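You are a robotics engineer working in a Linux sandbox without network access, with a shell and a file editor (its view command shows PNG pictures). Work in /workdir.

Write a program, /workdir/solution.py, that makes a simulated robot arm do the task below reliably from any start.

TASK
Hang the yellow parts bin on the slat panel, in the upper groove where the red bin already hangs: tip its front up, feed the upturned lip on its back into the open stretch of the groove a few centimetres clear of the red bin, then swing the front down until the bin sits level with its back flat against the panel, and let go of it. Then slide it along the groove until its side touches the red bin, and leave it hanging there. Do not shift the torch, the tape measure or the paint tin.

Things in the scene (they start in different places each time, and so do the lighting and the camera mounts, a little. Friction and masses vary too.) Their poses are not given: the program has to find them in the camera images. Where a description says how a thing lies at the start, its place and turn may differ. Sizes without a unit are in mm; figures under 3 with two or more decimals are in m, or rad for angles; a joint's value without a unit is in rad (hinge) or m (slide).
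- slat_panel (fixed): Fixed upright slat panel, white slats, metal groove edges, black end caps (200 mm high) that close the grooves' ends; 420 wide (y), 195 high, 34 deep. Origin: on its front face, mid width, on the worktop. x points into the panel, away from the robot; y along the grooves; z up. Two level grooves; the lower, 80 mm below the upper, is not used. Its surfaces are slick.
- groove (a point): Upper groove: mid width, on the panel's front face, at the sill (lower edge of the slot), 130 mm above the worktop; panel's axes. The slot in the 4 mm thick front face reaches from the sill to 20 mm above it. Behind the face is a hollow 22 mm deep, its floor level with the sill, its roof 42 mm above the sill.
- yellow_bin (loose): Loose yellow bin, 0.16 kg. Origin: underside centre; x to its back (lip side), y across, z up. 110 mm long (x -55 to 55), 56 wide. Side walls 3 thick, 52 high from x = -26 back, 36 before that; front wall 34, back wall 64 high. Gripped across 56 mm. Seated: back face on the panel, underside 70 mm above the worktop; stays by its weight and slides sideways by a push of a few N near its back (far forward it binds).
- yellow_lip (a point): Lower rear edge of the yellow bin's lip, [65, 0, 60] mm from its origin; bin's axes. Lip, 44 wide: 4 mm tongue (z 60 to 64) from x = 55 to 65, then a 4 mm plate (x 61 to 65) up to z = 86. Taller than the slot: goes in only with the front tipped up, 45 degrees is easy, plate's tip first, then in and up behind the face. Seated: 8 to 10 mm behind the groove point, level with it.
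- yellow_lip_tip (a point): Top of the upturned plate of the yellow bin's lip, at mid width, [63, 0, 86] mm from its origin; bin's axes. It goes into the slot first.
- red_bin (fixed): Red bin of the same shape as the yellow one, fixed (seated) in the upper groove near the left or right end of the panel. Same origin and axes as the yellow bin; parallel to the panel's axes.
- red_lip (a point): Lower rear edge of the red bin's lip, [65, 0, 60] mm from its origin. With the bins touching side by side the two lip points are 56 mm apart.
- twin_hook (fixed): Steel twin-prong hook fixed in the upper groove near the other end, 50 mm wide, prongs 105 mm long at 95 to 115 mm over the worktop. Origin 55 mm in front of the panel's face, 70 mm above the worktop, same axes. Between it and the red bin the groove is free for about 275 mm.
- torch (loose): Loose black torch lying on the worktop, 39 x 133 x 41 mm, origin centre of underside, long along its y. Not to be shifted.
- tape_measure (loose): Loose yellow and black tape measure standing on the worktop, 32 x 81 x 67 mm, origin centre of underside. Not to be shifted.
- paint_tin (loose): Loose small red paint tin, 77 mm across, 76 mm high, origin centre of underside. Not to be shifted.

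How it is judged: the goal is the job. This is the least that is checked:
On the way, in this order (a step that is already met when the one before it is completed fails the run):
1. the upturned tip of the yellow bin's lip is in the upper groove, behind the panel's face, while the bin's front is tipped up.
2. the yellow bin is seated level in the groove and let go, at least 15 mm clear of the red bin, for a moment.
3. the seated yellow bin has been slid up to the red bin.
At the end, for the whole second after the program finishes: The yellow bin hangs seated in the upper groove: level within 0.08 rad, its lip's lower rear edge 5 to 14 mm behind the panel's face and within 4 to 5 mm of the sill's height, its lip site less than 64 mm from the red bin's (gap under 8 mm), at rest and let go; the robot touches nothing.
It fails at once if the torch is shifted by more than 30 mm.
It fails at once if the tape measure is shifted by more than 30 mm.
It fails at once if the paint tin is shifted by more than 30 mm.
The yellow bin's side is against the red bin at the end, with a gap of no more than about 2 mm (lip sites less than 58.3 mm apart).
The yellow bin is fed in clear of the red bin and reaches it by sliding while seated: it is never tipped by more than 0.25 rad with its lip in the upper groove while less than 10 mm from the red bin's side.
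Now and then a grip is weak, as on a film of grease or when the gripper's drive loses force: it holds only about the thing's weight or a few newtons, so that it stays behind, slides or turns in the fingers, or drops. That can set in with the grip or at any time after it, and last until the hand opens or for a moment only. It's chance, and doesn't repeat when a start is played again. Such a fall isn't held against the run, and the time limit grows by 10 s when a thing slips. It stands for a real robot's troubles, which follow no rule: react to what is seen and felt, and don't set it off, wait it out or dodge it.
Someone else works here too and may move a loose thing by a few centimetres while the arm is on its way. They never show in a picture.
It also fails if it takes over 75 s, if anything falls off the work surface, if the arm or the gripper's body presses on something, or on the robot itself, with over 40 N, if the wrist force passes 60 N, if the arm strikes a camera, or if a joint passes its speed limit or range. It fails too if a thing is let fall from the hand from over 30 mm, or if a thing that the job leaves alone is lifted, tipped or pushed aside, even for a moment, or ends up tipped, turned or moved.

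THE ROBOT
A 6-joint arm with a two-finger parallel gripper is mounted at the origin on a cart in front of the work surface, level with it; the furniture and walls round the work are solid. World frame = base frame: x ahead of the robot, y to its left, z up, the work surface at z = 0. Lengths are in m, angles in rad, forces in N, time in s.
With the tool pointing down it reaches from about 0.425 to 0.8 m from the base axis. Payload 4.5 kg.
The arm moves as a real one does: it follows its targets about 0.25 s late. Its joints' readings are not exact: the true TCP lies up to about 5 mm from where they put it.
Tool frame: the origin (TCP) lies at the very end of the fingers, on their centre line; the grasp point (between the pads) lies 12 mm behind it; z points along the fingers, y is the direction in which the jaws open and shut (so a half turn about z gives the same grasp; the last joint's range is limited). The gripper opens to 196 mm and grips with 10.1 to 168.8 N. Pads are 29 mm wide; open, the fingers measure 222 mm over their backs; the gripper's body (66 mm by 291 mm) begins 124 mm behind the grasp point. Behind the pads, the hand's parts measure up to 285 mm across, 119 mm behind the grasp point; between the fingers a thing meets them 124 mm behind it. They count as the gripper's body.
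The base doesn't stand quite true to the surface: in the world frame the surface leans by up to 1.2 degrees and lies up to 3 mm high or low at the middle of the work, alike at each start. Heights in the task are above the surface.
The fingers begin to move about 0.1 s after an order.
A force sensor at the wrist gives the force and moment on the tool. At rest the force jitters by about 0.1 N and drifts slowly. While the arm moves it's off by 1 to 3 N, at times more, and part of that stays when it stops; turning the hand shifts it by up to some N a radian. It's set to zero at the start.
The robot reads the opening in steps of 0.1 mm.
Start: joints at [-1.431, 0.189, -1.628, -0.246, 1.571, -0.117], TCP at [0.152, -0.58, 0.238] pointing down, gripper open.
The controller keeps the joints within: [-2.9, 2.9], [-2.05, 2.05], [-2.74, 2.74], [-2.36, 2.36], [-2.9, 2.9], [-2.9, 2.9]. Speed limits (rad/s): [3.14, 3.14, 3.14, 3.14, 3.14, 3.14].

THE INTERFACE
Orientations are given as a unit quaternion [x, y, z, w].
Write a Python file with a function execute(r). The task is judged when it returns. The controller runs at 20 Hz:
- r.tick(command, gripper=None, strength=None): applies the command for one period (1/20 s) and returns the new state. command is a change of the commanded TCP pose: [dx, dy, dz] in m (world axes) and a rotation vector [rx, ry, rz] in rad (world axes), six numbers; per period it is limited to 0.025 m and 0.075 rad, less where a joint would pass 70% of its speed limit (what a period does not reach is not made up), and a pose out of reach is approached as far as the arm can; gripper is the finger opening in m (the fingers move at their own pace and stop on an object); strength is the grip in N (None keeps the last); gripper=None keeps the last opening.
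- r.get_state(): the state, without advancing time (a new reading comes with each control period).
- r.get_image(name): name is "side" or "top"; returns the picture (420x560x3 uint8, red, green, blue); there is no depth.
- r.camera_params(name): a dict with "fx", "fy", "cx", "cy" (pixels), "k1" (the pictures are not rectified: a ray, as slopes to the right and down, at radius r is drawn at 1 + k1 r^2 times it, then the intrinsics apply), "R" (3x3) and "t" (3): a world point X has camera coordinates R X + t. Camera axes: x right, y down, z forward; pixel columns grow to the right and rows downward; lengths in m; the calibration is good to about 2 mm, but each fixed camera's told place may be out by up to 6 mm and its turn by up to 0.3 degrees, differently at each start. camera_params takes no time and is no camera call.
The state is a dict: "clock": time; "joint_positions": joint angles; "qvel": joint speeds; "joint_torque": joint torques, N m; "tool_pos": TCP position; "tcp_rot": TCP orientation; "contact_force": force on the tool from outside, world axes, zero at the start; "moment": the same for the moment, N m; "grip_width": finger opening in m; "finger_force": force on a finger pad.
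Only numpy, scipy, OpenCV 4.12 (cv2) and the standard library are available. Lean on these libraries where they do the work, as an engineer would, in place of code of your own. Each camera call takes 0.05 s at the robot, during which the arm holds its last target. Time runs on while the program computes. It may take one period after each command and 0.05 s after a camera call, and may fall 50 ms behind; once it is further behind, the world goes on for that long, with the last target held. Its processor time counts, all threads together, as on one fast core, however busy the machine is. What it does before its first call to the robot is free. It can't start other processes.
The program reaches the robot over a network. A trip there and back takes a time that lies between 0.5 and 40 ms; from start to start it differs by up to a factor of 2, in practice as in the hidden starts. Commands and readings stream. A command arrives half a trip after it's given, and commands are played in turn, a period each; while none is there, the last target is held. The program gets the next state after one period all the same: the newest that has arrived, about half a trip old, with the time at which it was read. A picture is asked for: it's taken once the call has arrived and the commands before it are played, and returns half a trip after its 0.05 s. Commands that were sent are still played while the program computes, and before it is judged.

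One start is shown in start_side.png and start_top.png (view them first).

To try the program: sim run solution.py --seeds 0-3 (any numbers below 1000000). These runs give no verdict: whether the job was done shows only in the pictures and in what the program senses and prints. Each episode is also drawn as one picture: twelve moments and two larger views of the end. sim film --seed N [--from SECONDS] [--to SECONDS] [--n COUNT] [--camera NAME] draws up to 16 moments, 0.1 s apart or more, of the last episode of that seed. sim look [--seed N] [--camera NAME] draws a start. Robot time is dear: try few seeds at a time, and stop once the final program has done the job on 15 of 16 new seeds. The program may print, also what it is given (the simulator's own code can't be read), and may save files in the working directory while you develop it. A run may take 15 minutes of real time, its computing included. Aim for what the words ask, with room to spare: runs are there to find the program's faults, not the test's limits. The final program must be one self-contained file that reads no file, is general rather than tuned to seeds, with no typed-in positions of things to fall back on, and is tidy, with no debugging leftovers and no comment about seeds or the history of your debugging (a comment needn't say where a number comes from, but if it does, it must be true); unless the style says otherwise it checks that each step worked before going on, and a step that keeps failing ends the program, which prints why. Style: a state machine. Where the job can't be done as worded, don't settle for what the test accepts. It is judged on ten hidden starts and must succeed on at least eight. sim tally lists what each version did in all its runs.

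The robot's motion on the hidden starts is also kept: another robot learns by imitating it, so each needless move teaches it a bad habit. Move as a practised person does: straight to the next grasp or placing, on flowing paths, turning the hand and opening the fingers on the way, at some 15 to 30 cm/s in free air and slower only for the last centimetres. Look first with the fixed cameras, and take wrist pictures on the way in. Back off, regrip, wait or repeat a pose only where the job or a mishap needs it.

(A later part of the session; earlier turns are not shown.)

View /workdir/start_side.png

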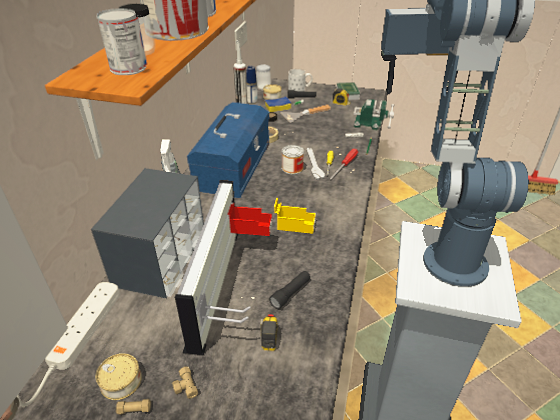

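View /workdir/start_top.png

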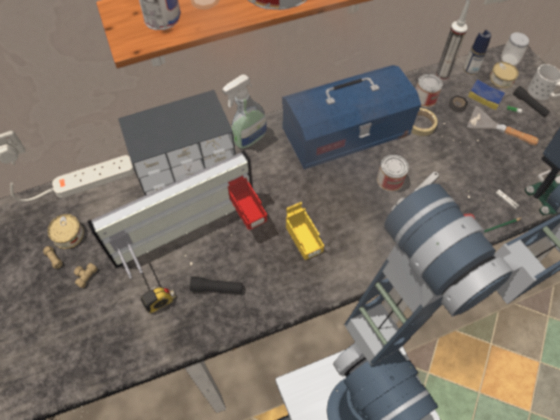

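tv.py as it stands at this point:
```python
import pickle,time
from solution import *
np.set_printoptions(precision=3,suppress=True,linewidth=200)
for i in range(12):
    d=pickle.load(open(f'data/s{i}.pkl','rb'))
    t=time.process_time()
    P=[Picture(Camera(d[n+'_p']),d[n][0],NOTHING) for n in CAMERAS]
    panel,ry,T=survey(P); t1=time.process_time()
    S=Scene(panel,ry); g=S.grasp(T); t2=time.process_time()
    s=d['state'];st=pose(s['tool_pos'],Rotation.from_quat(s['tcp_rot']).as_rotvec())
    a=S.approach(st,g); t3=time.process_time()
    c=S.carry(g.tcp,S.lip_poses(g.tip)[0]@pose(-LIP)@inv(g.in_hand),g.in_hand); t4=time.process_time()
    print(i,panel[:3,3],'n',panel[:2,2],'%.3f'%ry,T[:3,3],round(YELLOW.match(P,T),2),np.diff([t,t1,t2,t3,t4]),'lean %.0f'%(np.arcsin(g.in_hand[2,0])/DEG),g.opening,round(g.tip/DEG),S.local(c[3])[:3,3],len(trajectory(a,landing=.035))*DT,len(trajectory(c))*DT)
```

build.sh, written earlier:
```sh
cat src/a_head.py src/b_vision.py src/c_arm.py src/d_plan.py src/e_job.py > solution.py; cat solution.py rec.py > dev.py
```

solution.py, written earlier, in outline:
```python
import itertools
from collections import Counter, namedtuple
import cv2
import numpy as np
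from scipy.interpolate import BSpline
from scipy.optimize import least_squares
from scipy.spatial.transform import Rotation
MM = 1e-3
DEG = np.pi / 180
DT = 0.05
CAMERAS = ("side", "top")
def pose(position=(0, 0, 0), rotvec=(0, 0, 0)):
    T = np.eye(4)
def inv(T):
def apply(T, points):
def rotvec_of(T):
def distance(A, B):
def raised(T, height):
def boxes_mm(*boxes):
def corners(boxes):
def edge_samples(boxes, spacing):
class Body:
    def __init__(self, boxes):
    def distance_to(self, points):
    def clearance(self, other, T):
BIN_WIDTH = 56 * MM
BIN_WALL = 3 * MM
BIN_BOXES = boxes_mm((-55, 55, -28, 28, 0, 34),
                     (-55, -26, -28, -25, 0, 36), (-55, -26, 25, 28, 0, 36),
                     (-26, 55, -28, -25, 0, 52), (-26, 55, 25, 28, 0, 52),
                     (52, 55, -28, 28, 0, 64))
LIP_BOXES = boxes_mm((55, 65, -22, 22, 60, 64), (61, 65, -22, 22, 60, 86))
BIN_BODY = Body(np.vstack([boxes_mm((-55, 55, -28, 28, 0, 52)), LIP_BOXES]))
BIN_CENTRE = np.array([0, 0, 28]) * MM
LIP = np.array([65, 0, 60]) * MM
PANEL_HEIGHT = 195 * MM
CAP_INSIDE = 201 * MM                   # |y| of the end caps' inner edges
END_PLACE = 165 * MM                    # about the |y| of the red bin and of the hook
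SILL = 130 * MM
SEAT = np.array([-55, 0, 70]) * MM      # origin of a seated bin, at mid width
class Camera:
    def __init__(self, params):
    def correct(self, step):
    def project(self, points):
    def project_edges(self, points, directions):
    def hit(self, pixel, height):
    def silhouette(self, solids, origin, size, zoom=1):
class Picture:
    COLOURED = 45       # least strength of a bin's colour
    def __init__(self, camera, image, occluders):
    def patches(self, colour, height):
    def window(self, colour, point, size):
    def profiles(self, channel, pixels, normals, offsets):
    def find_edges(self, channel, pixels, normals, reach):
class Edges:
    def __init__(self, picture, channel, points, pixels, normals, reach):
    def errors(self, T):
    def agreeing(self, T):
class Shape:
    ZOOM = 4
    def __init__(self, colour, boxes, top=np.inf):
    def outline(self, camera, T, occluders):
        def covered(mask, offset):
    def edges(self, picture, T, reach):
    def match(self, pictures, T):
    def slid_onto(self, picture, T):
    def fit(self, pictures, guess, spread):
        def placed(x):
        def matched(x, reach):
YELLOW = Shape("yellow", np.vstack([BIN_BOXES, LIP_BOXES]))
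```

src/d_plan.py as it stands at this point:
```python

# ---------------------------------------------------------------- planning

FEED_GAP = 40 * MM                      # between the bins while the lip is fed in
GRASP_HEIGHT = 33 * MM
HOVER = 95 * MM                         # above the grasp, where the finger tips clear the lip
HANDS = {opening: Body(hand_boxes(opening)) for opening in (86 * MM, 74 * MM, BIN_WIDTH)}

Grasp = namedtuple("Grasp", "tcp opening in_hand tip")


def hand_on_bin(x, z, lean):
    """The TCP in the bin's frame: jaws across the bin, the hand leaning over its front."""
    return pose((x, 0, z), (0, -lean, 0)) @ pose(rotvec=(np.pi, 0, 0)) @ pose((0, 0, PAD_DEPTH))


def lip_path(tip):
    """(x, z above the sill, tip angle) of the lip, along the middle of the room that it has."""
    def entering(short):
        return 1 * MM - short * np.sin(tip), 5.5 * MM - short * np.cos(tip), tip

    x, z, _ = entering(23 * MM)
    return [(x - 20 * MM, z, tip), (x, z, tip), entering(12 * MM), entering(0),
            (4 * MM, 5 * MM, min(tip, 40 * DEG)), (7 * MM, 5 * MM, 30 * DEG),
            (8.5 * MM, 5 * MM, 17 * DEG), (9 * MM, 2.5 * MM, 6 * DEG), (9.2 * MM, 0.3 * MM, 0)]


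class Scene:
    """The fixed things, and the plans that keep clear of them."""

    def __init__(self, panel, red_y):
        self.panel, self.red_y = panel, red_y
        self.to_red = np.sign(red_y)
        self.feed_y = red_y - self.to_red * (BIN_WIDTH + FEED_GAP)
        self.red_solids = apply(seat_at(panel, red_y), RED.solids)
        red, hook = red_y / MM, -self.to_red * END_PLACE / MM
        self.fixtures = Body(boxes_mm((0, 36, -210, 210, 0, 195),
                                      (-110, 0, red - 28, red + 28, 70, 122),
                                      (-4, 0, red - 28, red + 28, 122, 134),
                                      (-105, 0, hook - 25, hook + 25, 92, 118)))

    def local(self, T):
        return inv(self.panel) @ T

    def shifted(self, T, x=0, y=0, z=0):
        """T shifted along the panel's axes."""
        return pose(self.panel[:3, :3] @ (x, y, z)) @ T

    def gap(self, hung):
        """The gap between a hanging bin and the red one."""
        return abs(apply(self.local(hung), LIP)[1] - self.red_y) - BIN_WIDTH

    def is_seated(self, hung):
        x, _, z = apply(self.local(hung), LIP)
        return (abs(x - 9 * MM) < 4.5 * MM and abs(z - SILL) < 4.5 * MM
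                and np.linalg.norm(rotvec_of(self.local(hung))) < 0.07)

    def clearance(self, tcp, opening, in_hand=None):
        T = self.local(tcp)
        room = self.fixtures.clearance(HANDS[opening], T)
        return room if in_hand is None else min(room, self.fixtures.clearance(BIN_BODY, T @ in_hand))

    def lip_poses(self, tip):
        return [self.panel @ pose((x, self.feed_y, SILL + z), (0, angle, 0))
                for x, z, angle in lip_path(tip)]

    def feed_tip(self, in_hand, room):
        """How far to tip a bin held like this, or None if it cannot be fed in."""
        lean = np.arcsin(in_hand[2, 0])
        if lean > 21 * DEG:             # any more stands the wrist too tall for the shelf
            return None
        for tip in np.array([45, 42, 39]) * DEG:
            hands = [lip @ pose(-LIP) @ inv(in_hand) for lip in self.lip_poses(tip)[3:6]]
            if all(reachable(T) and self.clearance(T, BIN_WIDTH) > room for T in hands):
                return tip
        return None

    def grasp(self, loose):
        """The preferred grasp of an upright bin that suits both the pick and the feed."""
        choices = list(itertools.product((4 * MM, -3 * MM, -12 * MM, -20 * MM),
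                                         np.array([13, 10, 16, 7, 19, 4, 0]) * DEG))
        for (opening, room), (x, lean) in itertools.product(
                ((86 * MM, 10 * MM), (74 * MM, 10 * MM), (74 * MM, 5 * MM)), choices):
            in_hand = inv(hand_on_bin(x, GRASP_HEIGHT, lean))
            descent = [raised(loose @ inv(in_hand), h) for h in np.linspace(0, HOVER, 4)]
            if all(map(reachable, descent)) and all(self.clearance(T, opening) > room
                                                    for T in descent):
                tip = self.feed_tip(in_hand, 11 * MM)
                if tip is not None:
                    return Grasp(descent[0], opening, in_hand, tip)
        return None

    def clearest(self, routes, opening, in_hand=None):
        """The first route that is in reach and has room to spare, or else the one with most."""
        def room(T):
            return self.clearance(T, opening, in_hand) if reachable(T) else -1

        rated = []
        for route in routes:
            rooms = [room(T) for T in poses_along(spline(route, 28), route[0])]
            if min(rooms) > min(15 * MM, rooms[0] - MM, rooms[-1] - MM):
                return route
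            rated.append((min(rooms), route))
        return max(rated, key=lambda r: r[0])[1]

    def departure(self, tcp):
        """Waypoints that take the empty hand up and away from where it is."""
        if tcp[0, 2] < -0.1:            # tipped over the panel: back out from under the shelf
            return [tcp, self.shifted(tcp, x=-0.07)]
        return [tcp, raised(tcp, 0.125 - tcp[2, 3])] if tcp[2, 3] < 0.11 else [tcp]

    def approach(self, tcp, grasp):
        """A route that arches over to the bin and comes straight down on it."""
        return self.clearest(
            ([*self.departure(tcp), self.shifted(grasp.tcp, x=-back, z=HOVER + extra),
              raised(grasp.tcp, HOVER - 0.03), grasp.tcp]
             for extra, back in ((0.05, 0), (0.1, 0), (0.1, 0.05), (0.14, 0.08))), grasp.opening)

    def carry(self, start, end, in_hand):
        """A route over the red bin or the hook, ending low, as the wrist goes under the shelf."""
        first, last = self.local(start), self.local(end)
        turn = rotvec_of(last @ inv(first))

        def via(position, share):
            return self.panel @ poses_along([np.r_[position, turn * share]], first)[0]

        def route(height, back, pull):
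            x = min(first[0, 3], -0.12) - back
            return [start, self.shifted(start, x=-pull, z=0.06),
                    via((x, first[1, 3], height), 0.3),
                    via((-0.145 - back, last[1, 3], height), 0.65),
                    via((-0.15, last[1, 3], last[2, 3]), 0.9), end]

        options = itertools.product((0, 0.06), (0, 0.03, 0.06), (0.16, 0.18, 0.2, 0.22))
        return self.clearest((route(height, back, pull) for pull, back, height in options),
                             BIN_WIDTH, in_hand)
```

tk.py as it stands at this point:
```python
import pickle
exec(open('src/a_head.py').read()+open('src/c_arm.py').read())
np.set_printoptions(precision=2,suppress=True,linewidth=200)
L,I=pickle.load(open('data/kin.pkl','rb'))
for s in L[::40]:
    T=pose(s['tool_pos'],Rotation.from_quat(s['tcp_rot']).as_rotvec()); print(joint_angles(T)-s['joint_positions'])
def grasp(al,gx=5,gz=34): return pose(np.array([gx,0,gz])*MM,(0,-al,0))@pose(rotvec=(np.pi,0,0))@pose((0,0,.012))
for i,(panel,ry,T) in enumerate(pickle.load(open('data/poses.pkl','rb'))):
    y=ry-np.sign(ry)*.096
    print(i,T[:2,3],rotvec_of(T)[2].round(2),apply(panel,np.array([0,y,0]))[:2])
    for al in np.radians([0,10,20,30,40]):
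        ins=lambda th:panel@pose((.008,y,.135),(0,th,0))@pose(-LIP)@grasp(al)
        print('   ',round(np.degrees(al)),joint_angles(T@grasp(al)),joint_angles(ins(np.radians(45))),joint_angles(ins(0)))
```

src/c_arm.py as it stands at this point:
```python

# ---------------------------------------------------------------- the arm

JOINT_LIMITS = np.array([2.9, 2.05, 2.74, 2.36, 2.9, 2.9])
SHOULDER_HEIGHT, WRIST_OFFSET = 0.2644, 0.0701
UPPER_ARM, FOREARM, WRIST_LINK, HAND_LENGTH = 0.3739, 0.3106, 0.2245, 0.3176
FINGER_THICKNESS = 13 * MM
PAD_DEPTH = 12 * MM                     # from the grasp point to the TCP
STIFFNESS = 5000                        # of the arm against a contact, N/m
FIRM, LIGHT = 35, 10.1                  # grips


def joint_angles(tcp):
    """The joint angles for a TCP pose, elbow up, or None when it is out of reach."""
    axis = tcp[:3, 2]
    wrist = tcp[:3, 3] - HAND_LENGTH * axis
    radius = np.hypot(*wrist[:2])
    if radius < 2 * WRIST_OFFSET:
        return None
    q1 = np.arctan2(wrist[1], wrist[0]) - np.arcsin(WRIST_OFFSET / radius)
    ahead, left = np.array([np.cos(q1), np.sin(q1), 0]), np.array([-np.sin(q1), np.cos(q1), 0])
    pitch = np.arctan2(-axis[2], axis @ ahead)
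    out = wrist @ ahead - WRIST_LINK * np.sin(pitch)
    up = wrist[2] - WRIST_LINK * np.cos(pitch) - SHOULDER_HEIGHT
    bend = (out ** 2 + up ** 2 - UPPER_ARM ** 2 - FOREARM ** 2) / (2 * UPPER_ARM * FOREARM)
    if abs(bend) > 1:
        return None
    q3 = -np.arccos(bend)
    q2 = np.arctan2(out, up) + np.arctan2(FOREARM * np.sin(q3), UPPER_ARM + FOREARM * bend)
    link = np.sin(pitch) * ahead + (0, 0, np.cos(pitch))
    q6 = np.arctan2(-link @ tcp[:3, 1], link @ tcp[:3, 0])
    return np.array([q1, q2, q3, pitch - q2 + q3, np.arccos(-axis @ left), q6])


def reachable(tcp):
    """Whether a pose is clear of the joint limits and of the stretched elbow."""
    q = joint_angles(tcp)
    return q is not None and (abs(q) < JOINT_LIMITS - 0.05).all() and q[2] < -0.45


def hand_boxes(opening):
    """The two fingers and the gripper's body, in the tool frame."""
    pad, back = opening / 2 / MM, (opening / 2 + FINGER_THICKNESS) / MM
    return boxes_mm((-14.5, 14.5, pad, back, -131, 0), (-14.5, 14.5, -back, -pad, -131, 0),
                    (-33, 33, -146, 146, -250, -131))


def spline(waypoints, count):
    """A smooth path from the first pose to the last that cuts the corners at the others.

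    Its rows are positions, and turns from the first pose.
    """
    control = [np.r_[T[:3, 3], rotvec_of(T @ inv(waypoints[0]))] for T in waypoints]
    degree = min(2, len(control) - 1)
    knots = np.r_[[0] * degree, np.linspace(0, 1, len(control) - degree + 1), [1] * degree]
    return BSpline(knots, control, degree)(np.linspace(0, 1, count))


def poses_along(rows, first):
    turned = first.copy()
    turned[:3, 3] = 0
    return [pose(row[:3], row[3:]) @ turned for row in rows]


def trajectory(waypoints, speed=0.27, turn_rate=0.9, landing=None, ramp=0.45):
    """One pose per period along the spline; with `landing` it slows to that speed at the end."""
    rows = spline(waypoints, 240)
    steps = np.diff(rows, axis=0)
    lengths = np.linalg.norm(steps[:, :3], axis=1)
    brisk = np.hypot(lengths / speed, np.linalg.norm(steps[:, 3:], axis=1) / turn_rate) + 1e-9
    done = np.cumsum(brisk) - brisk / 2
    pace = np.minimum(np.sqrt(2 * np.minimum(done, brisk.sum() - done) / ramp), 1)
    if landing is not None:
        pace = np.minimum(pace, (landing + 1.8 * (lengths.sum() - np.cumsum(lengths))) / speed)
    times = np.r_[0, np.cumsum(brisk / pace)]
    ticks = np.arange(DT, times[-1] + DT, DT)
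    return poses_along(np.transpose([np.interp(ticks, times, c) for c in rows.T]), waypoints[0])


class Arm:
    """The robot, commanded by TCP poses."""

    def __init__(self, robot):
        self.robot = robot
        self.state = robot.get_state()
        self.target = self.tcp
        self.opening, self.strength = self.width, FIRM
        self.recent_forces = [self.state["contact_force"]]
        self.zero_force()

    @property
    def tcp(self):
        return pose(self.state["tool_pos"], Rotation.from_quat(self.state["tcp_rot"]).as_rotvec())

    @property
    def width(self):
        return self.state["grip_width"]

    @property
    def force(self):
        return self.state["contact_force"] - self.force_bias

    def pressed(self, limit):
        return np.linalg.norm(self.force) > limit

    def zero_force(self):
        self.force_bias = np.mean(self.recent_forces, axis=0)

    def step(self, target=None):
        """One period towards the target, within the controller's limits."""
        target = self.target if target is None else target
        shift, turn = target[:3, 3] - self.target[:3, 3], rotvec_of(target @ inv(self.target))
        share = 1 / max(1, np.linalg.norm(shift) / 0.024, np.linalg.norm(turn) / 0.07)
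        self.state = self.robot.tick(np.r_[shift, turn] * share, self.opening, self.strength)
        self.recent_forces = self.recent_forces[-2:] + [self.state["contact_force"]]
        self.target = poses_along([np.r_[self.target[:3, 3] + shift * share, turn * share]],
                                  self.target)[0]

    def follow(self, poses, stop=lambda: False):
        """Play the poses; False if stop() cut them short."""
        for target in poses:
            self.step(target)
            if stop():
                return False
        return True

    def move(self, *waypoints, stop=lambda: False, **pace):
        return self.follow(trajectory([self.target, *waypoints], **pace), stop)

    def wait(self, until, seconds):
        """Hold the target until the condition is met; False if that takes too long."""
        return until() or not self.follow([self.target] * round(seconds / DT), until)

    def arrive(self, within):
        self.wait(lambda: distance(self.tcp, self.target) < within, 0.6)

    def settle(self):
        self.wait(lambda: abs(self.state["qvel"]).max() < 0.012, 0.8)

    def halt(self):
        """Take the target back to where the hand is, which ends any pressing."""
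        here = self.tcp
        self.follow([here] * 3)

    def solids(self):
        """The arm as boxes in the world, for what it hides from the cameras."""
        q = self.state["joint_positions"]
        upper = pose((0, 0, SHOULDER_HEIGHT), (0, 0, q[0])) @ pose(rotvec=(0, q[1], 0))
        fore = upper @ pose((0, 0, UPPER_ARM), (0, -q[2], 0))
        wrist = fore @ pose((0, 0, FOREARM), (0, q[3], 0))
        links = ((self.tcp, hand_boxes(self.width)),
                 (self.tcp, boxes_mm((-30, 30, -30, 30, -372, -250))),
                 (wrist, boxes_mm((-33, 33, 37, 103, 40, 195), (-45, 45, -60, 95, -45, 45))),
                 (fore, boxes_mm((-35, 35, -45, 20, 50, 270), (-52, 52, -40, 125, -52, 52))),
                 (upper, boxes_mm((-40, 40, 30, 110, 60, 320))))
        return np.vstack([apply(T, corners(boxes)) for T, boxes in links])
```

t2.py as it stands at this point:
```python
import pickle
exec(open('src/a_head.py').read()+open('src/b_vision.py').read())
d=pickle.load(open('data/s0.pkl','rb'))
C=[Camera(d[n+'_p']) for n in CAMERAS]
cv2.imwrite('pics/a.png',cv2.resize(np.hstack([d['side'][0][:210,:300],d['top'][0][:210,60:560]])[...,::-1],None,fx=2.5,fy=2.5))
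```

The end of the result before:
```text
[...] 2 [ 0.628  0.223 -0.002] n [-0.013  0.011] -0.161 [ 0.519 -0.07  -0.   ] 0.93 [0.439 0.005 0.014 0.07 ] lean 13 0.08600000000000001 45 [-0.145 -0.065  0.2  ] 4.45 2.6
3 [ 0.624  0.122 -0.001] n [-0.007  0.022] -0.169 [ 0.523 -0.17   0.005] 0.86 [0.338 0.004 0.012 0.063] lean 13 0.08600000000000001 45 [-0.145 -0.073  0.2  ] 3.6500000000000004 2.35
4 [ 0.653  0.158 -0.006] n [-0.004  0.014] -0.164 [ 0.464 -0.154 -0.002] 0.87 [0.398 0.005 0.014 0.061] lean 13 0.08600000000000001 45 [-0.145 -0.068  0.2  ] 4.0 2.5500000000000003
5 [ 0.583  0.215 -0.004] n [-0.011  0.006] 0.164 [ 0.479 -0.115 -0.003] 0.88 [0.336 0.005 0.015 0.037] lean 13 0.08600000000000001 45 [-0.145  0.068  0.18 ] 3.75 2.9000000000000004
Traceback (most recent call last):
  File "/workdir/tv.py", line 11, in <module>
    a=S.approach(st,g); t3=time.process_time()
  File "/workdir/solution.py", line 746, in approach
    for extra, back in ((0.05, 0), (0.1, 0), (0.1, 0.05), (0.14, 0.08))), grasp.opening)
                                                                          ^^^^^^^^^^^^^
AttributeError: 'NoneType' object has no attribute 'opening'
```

```bash
cd /workdir; cat > t7.py <<'E'
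import pickle,time
from solution import *
np.set_printoptions(precision=3,suppress=True,linewidth=200)
rows=[]
for i in (0,1,3,4,5,6,8,9):
    d=pickle.load(open(f'data/s{i}.pkl','rb'))
    P=[Picture(Camera(d[n+'_p']),d[n][0],NOTHING) for n in CAMERAS]
    panel,ry,T=survey(P); S=Scene(panel,ry); h=-np.sign(ry)*165
    row=[]
    for p,n in zip(P,CAMERAS):
        o=p.camera.project(apply(panel,np.array([-.055,h/1e3,.1]))).astype(int)-32
        im=cv2.resize(d[n][0][o[1]:o[1]+64,o[0]:o[0]+64,::-1],None,fx=7,fy=7,interpolation=cv2.INTER_CUBIC)
        for dy in (-14,14):
            q=p.camera.project(apply(panel,np.array([[0,h+dy,95],[-90,h+dy,99],[-105,h+dy,115]])*MM)); cv2.polylines(im,[((q-o+.5)*7).astype(np.int32)],False,(0,255,0))
        row.append(im)
    rows.append(np.vstack(row))
    if i==6:
      print(S.local(T)[:3,3])
      for x in (4,-12,-20):
        for lean in (13,7,0):
            g=T@hand_on_bin(x*MM,GRASP_HEIGHT,lean*DEG); print(x,lean,[(reachable(raised(g,h)),round(S.clearance(raised(g,h),74*MM)*1e3)) for h in np.linspace(0,HOVER,4)])
cv2.imwrite('pics/a.png',np.vstack([np.hstack(rows[:4]),np.hstack(rows[4:])]))
E
python3 t7.py
```

View /workdir/pics/a.png

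```text
[-0.11  -0.233 -0.   ]
4 13 [(np.True_, -4), (np.True_, -6), (np.True_, -6), (np.True_, -3)]
4 7 [(np.True_, -6), (np.True_, -6), (np.True_, -6), (np.True_, -3)]
4 0 [(np.True_, -6), (np.True_, -6), (np.True_, -6), (np.True_, -2)]
-12 13 [(np.False_, 11), (np.False_, 4), (np.True_, -3), (np.True_, 0)]
-12 7 [(np.True_, 5), (np.True_, 1), (np.True_, -3), (np.True_, -1)]
-12 0 [(np.True_, -2), (np.True_, -2), (np.True_, -3), (np.True_, -2)]
-20 13 [(np.False_, 19), (np.False_, 11), (np.False_, 4), (np.True_, 3)]
-20 7 [(np.True_, 13), (np.True_, 9), (np.True_, 5), (np.True_, 4)]
-20 0 [(np.True_, 6), (np.True_, 6), (np.True_, 5), (np.True_, 5)]
```

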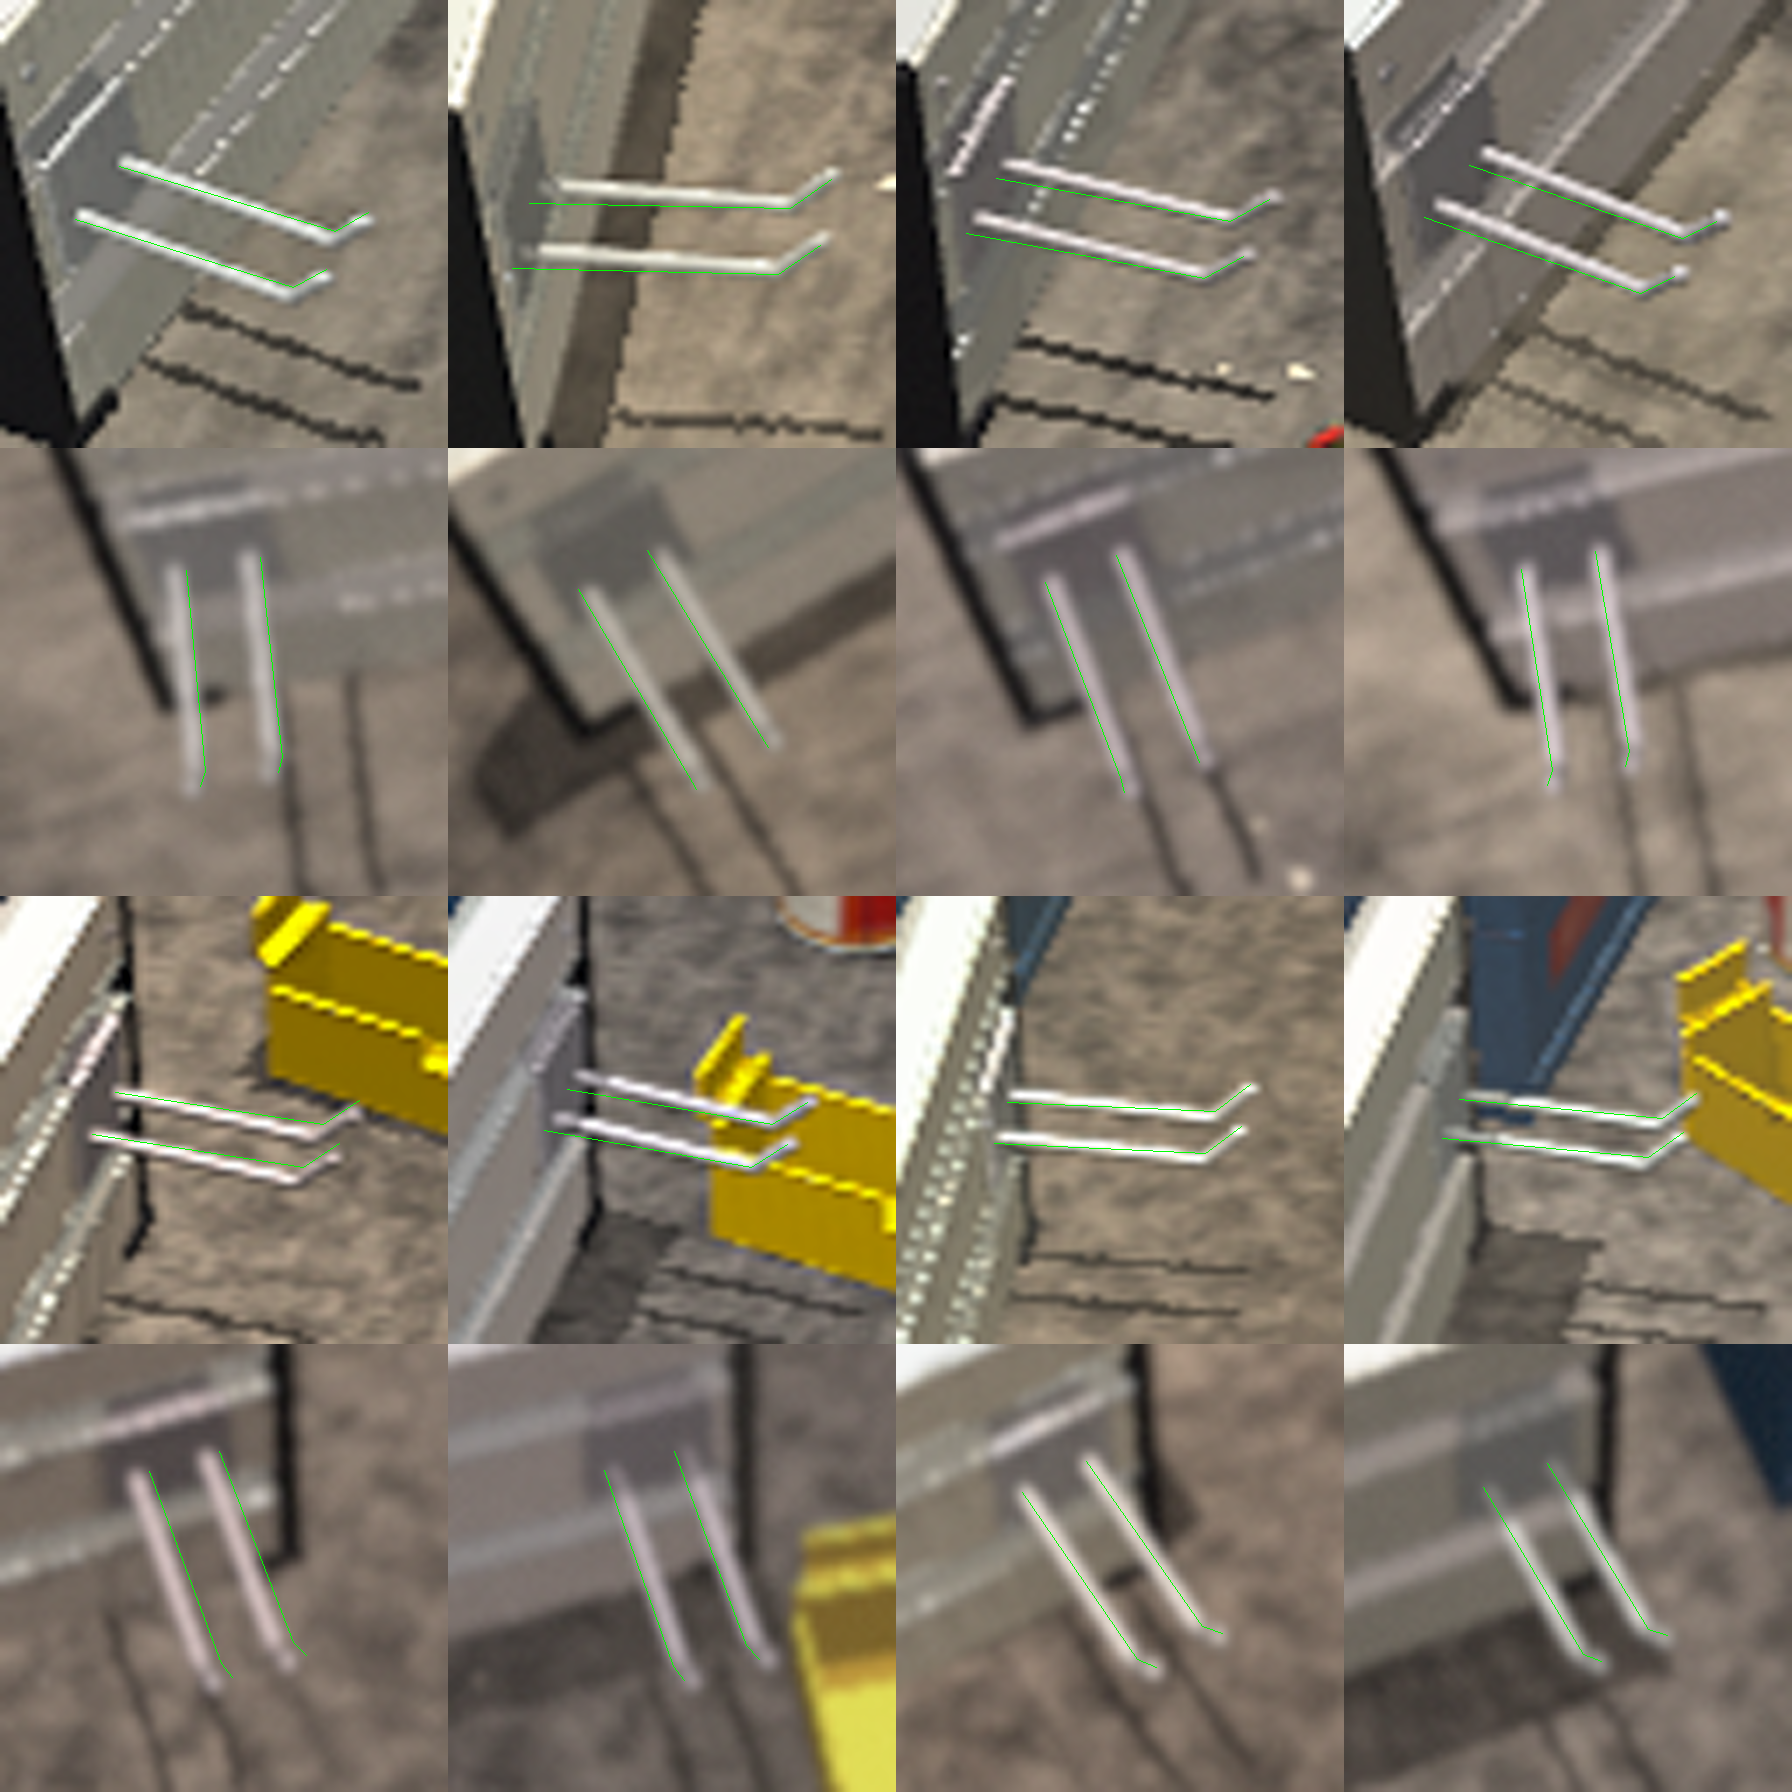

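```bash
cd /workdir; python3 - <<'E'
import re
def sub(f,a,b):
    s=open(f).read(); assert a in s,(f,a); open(f,'w').write(s.replace(a,b))
sub('src/d_plan.py',"(-105, 0, hook - 25, hook + 25, 92, 118)","(-107, 0, hook - 22, hook + 22, 94, 118)")
sub('src/d_plan.py','''        lean = np.arcsin(in_hand[2, 0])
        if lean > 21 * DEG:             # any more stands the wrist too tall for the shelf
            return None
        for tip in np.array([45, 42, 39]) * DEG:
            hands = [lip @ pose(-LIP) @ inv(in_hand) for lip in self.lip_poses(tip)[3:6]]
            if all(reachable(T) and self.clearance(T, BIN_WIDTH) > room for T in hands):
                return tip
''','''        for tip in np.array([45, 42, 39]) * DEG:
            hands = [lip @ pose(-LIP) @ inv(in_hand) for lip in self.lip_poses(tip)]
            if all(map(reachable, hands)) and all(self.clearance(T, BIN_WIDTH) > room
                                                  for T in hands[3:6]):
                return tip
''')
s=open('src/d_plan.py').read()
a=s.index("        choices = list(");b=s.index("            descent = ")
s=s[:a]+'''        for opening, room, (x, z), lean in GRASP_CHOICES:
            in_hand = inv(hand_on_bin(x, z, lean))
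'''+s[b:]
s=s.replace('''GRASP_HEIGHT = 33 * MM
''','').replace('''HANDS = {opening: Body(hand_boxes(opening)) for opening in (86 * MM, 74 * MM, BIN_WIDTH)}
''','''WIDE, NARROW = 86 * MM, 74 * MM         # openings for coming down over the bin
HANDS = {opening: Body(hand_boxes(opening)) for opening in (WIDE, NARROW, BIN_WIDTH)}

# (opening, room wanted, grasp point on the bin, lean), best first. A grasp near the middle holds
# best; one further forward keeps the fingers off the red bin and the hook.
MIDDLE = np.array([(4, 33), (-3, 33), (-12, 33)]) * MM
FORWARD = np.array([(-20, 31), (-30, 26), (-39, 26)]) * MM
LEANS = np.array([13, 10, 16, 7, 4, 0, 20, -4]) * DEG
GRASP_CHOICES = [(opening, room * MM, point, lean)
                 for opening, room, points in ((WIDE, 10, MIDDLE), (WIDE, 10, FORWARD),
                                               (NARROW, 8, MIDDLE), (NARROW, 8, FORWARD),
                                               (NARROW, 2, MIDDLE), (NARROW, 2, FORWARD))
                 for point in points for lean in LEANS]
''')
open('src/d_plan.py','w').write(s)
sub('src/c_arm.py','''    """Whether a pose is clear of the joint limits and of the stretched elbow."""
    q = joint_angles(tcp)
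    return q is not None and (abs(q) < JOINT_LIMITS - 0.05).all() and q[2] < -0.45
''','''    """Whether a pose is clear of the joint limits, of the stretched elbow and of the shelf."""
    q = joint_angles(tcp)
    top = tcp[:3, 3] - HAND_HEIGHT * tcp[:3, 2] + WRIST_RADIUS * np.sqrt(abs(1 - tcp[:3, 2] ** 2))
    return (q is not None and (abs(q) < JOINT_LIMITS - 0.05).all() and q[2] < -0.45
            and (top[0] < HEADROOM_FROM_X or top[2] < HEADROOM))
''')
sub('src/c_arm.py',"FINGER_THICKNESS =","HAND_HEIGHT, WRIST_RADIUS = 0.372, 0.03\nHEADROOM, HEADROOM_FROM_X = 0.502, 0.695    # the limit that keeps the wrist under the wall shelf\nFINGER_THICKNESS =")
E
sh build.sh; OMP_NUM_THREADS=1 python3 tv.py
cat > tp.py <<'E'
import pickle,time
from solution import *
np.set_printoptions(precision=3,suppress=True,linewidth=200)
rng=np.random.default_rng(0)
d=pickle.load(open(f'data/s0.pkl','rb'));s=d['state'];st=pose(s['tool_pos'],Rotation.from_quat(s['tcp_rot']).as_rotvec())
C=Counter();n=0;qs=[]
while n<300:
    panel=pose((rng.uniform(.575,.665),rng.uniform(.11,.23),-.003),(-.012,-.009,0))@pose(rotvec=(0,0,rng.uniform(-.19,.19)))
    S=Scene(panel,rng.choice([-1,1])*.165)
    T=pose((rng.uniform(.38,.58),rng.uniform(-.25,0),0),(0,0,rng.uniform(-.7,.7)))
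    if np.hypot(*T[:2,3])<.425 or min(S.fixtures.clearance(BIN_BODY,raised(S.local(T),h)) for h in (0,.05))<.012: continue
    n+=1;t=time.process_time()
    g=S.grasp(T)
    if g is None: C['nograsp']+=1; print('nograsp',T[:2,3],rotvec_of(T)[2].round(2),S.local(T)[:2,3],S.red_y,panel[:2,3]); continue
    a=trajectory(S.approach(st,g),landing=.035); c=trajectory(S.carry(g.tcp,S.lip_poses(g.tip)[0]@pose(-LIP)@inv(g.in_hand),g.in_hand))
    t=time.process_time()-t
    ra=min(S.clearance(x,g.opening) for x in a[-40::2]); rc=min(S.clearance(x,BIN_WIDTH,g.in_hand) for x in c[::2])
    ok=[all(map(reachable,p)) for p in (a,c)]
    qs.append([abs(np.diff([joint_angles(x) for x in p],axis=0)).max()/DT for p in (a,c)] if all(ok) else [0,0])
    C[(round(np.arcsin(g.in_hand[2,0])/DEG),round(g.tip/DEG))]+=1; C['x%d'%round(apply(inv(g.in_hand),np.array([0,0,-.012]))[0]*1e3)]+=1
    if not all(ok) or ra<.006 or rc<.008 or t>.4: print(ok,round(ra,3),round(rc,3),round(t,2),T[:2,3],S.local(T)[:2,3],S.red_y,panel[:2,3])
print(C,np.max(qs,0))
E
OMP_NUM_THREADS=1 python3 tp.py
```

```text
0 [ 0.643  0.141 -0.003] n [-0.003  0.016] -0.159 [ 0.505 -0.11   0.   ] 0.9 [0.393 0.006 0.015 0.056] lean 13 0.08600000000000001 45 [-0.145 -0.063  0.2  ] 4.05 2.35
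1 [ 0.627  0.219 -0.003] n [-0.011  0.012] -0.170 [ 0.499 -0.106 -0.001] 0.91 [0.293 0.004 0.01  0.033] lean 13 0.08600000000000001 45 [-0.145 -0.074  0.18 ] 3.95 2.3000000000000003
2 [ 0.628  0.223 -0.002] n [-0.013  0.011] -0.161 [ 0.519 -0.07  -0.   ] 0.93 [0.379 0.005 0.014 0.066] lean 13 0.08600000000000001 45 [-0.145 -0.065  0.2  ] 4.45 2.6
3 [ 0.624  0.122 -0.001] n [-0.007  0.022] -0.169 [ 0.523 -0.17   0.005] 0.86 [0.377 0.006 0.014 0.067] lean 13 0.08600000000000001 45 [-0.145 -0.073  0.2  ] 3.6500000000000004 2.35
4 [ 0.653  0.158 -0.006] n [-0.004  0.014] -0.164 [ 0.464 -0.154 -0.002] 0.87 [0.398 0.006 0.014 0.067] lean 13 0.08600000000000001 45 [-0.145 -0.068  0.2  ] 4.0 2.5500000000000003
5 [ 0.583  0.215 -0.004] n [-0.011  0.006] 0.164 [ 0.479 -0.115 -0.003] 0.88 [0.408 0.005 0.014 0.046] lean 13 0.08600000000000001 45 [-0.145  0.068  0.18 ] 3.75 2.9000000000000004
6 [ 0.58   0.214 -0.002] n [-0.011  0.008] 0.166 [ 0.46  -0.014 -0.001] 0.85 [0.371 0.02  0.031 0.113] lean 4 0.08600000000000001 45 [-0.175  0.07   0.2  ] 4.1000000000000005 2.5500000000000003
7 [ 0.645  0.193 -0.002] n [-0.009  0.018] -0.166 [ 0.545 -0.227  0.005] 0.87 [0.316 0.005 0.014 0.049] lean 13 0.08600000000000001 45 [-0.145 -0.07   0.2  ] 3.85 2.85
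8 [ 0.602  0.192 -0.001] n [-0.008  0.015] 0.162 [ 0.423 -0.124  0.002] 0.89 [0.402 0.006 0.013 0.02 ] lean 7 0.08600000000000001 45 [-0.145  0.066  0.16 ] 3.7 2.6500000000000004
9 [ 0.656  0.147 -0.003] n [-0.011  0.007] 0.168 [ 0.549 -0.152 -0.002] 0.86 [0.379 0.006 0.011 0.04 ] lean 13 0.08600000000000001 45 [-0.145  0.072  0.18 ] 3.7 2.8000000000000003
10 [ 0.654  0.14  -0.003] n [-0.001  0.017] -0.160 [ 0.386 -0.183  0.002] 0.89 [0.357 0.004 0.01  0.04 ] lean 7 0.08600000000000001 45 [-0.145 -0.064  0.18 ] 3.2 2.6
11 [ 0.621  0.165 -0.002] n [-0.001  0.006] 0.170 [ 0.511 -0.124 -0.   ] 0.88 [0.345 0.006 0.015 0.051] lean 13 0.08600000000000001 45 [-0.145  0.074  0.18 ] 4.1000000000000005 2.85
[True, False] 0.067 0.017 0.1 [ 0.571 -0.213] [-0.135 -0.309] -0.165 [0.662 0.112]
nograsp [ 0.507 -0.126] -0.47 [-0.039 -0.254] -0.165 [0.586 0.119]
nograsp [ 0.575 -0.159] -0.58 [-0.007 -0.322] -0.165 [0.607 0.162]
nograsp [ 0.575 -0.062] -0.54 [-0.045 -0.268] -0.165 [0.595 0.209]
nograsp [ 0.507 -0.085] -0.56 [-0.104 -0.232] 0.165 [0.64  0.132]
[True, True] 0.004 0.004 0.18 [ 0.517 -0.089] [-0.049 -0.29 ] -0.165 [0.587 0.196]
Counter({'x4': 283, (13, 45): 245, (10, 45): 21, (7, 45): 8, (20, 45): 7, (13, 42): 5, 'x-20': 4, 'nograsp': 4, 'x-12': 4, (10, 42): 2, 'x-3': 2, (20, 42): 2, (16, 45): 2, 'x-39': 2, (7, 42): 2, (13, 39): 1, (4, 45): 1, 'x-30': 1}) [1.645 2.391]
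```

```bash
cd /workdir; sed -i 's/turn_rate=0.9, landing/turn_rate=0.75, landing/' src/c_arm.py; sh build.sh; sim run dev.py --seeds 4-6
```

```text
seed 4: ran (19.82 s, 0.31 s of it while the program computed)
  peaks (forces smoothed over 0.04 s; joint_speed as a share of its limit): {'wrist_N': 11.87, 'joint_speed': 0.5}
  printed:
      0.0 look     F 0.0 panel [652.7 158.1  -5.8] yaw -0.15 red -164 bin [-139.5 -337.4    0. ] yaw 0.45
      0.0 reach    F 3.9 
      5.1 grip     F 4.3 lean 13 x 4 open 86 tip 45 ff 35
      5.4 carry    F 4.9 minff 35
      8.1 aim      F 4.8 shift [ 1.7 -3.4 -1.9] slip [-0.9  0.   2.1] [ 0.2 -0.8 -0.2]
      8.7 hook_in  F10.9 minff 35
     13.2 release  F 2.5 shift [ 1.5 -2.6  0.8] slip [-0.8  0.   2. ] [ 0.2 -0.5 -0.3] lip [  7.6 -67.6 133.7] rot [-0.   0.2 -0.1] gap 40.2
     14.0 slide    F 7.3 end 2.6
    Done: the bin hangs in the groove, seen 1.5 mm from the red one.
     16.9 withdraw F12.3  lip [   8.  -106.3  131.1] rot [-0.4 -1.  -0.1] gap 1.5
    key 1307730
seed 5: ran (19.65 s, 0.19 s of it while the program computed)
  peaks (forces smoothed over 0.04 s; joint_speed as a share of its limit): {'wrist_N': 25.39, 'joint_speed': 0.59}
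  printed:
      0.0 look     F 0.0 panel [583.2 215.5  -4.2] yaw -0.08 red 164 bin [ -79.2 -337.3    0. ] yaw -0.20
      0.0 reach    F 4.0 
      4.5 grip     F 3.8 lean 13 x 4 open 86 tip 45 ff 34
      4.8 carry    F 5.3 minff 35
      7.8 aim      F 5.2 shift [ 4.  -3.6 -0.9] slip [-8.5  0.   2.8] [ 0.1 -0.2 -0.2]
      8.4 hook_in  F12.0 minff 12
     13.1 release  F 5.3 shift [ 3.  -3.4  1.2] slip [-3.3 -0.   0.6] [ 0.1 -2.7 -0.1] lip [  9.5  67.8 134. ] rot [ 0.  -2.6  0. ] gap 40.3
     13.7 slide    F15.6 end 0.9
    Done: the bin hangs in the groove, seen 1.0 mm from the red one.
     16.8 withdraw F26.8  lip [ 10.6 107.  129.6] rot [ 0.  -1.6  0.1] gap 1.0
    key 1299102
seed 6: ran (55.42 s, 0.14 s of it while the program computed)
  peaks (forces smoothed over 0.04 s; joint_speed as a share of its limit): {'wrist_N': 19.85, 'joint_speed': 0.56}
  printed:
      0.0 look     F 0.0 panel [580.5 213.2  -1.9] yaw -0.04 red 166 bin [-110.5 -232.8    0. ] yaw -0.10
      0.0 reach    F 4.1 
      4.9 grip     F 3.0 lean 4 x -30 open 86 tip 45 ff 35
      5.2 carry    F 4.2 minff 35
      7.8 aim      F 2.0 shift [ 5.3 -0.5  1.2] slip [-5.7 -0.  -1.1] [-0.3  0.3  0.5]
      8.5 hook_in  F 2.1 minff 35
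    13.0 s: the bin is not seated; next: back_out
     12.6 release  F 1.6 shift [ 7.4 -1.8  4.2] slip [-5.6  0.   5.7] [ -0.2 -10.6   0.5] lip [  4.4  68.3 152.5] rot [  0.  -10.9   0. ] gap 41.7
     13.0 back_out F 2.4 
     17.1 aim      F 0.8 shift [ 5.7 -1.1  0.3] slip [-6.4 -0.  -0.8] [-0.5  0.3  0.9]
     17.5 hook_in  F 2.2 minff 35
    22.0 s: the bin is not seated; next: back_out
     21.6 release  F 1.3 shift [ 7.3 -1.3  3.1] slip [-5.2  0.1  5.1] [-0.4 -8.6  1. ] lip [  6.4  69.5 149.5] rot [ 0. -9.  0.] gap 40.5
     22.0 back_out F 2.6 
     26.2 aim      F 0.8 shift [ 5.7 -1.3 -0. ] slip [-6.7 -0.  -0.6] [-0.6  0.1  1.2]
     26.5 hook_in  F 2.7 minff 35
    31.0 s: the bin is not seated; next: back_out
     30.6 release  F 1.6 shift [ 7.6 -1.6  1.9] slip [-6.4  0.   0.1] [-0.6 -2.4  1.3] lip [ 10.1  69.4 136.3] rot [-0.  -2.5  0. ] gap 40.7
     31.0 back_out F 2.3 
     35.2 aim      F 0.6 shift [ 5.8 -1.3 -0. ] slip [-6.7 -0.  -0.6] [-0.7  0.1  1.5]
     35.5 hook_in  F 2.1 minff 35
    40.0 s: the bin is not seated; next: back_out
     39.6 release  F 1.6 shift [ 7.5 -1.1  2.1] slip [-6.8  0.   0.3] [-0.6 -2.5  1.5] lip [  9.5  69.9 136.9] rot [ 0.  -2.6  0. ] gap 40.1
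     40.0 back_out F 2.6 
     44.1 aim      F 0.7 shift [ 5.8 -1.4  0. ] slip [-6.7 -0.  -0.6] [-0.7  0.   1.6]
     44.4 hook_in  F 2.4 minff 35
     48.5 release  F 1.7 shift [ 7.6 -1.   0.8] slip [-7.1 -0.  -0.3] [-0.7  0.2  1.7] lip [ 10.8  70.  132. ] rot [0.  0.1 0. ] gap 40.0
     49.3 slide    F 7.7 end 0.9
    Done: the bin hangs in the groove, seen 1.1 mm from the red one.
     52.5 withdraw F21.2  lip [ 10.1 109.  129.1] rot [ 0.  -1.2  0.1] gap 1.1
    key 1304666
seed 4 drawn, picture: /workdir/pics/film_20_4.png
seed 5 drawn, picture: /workdir/pics/film_20_5.png
seed 6 drawn, picture: /workdir/pics/film_20_6.png
3 run
```

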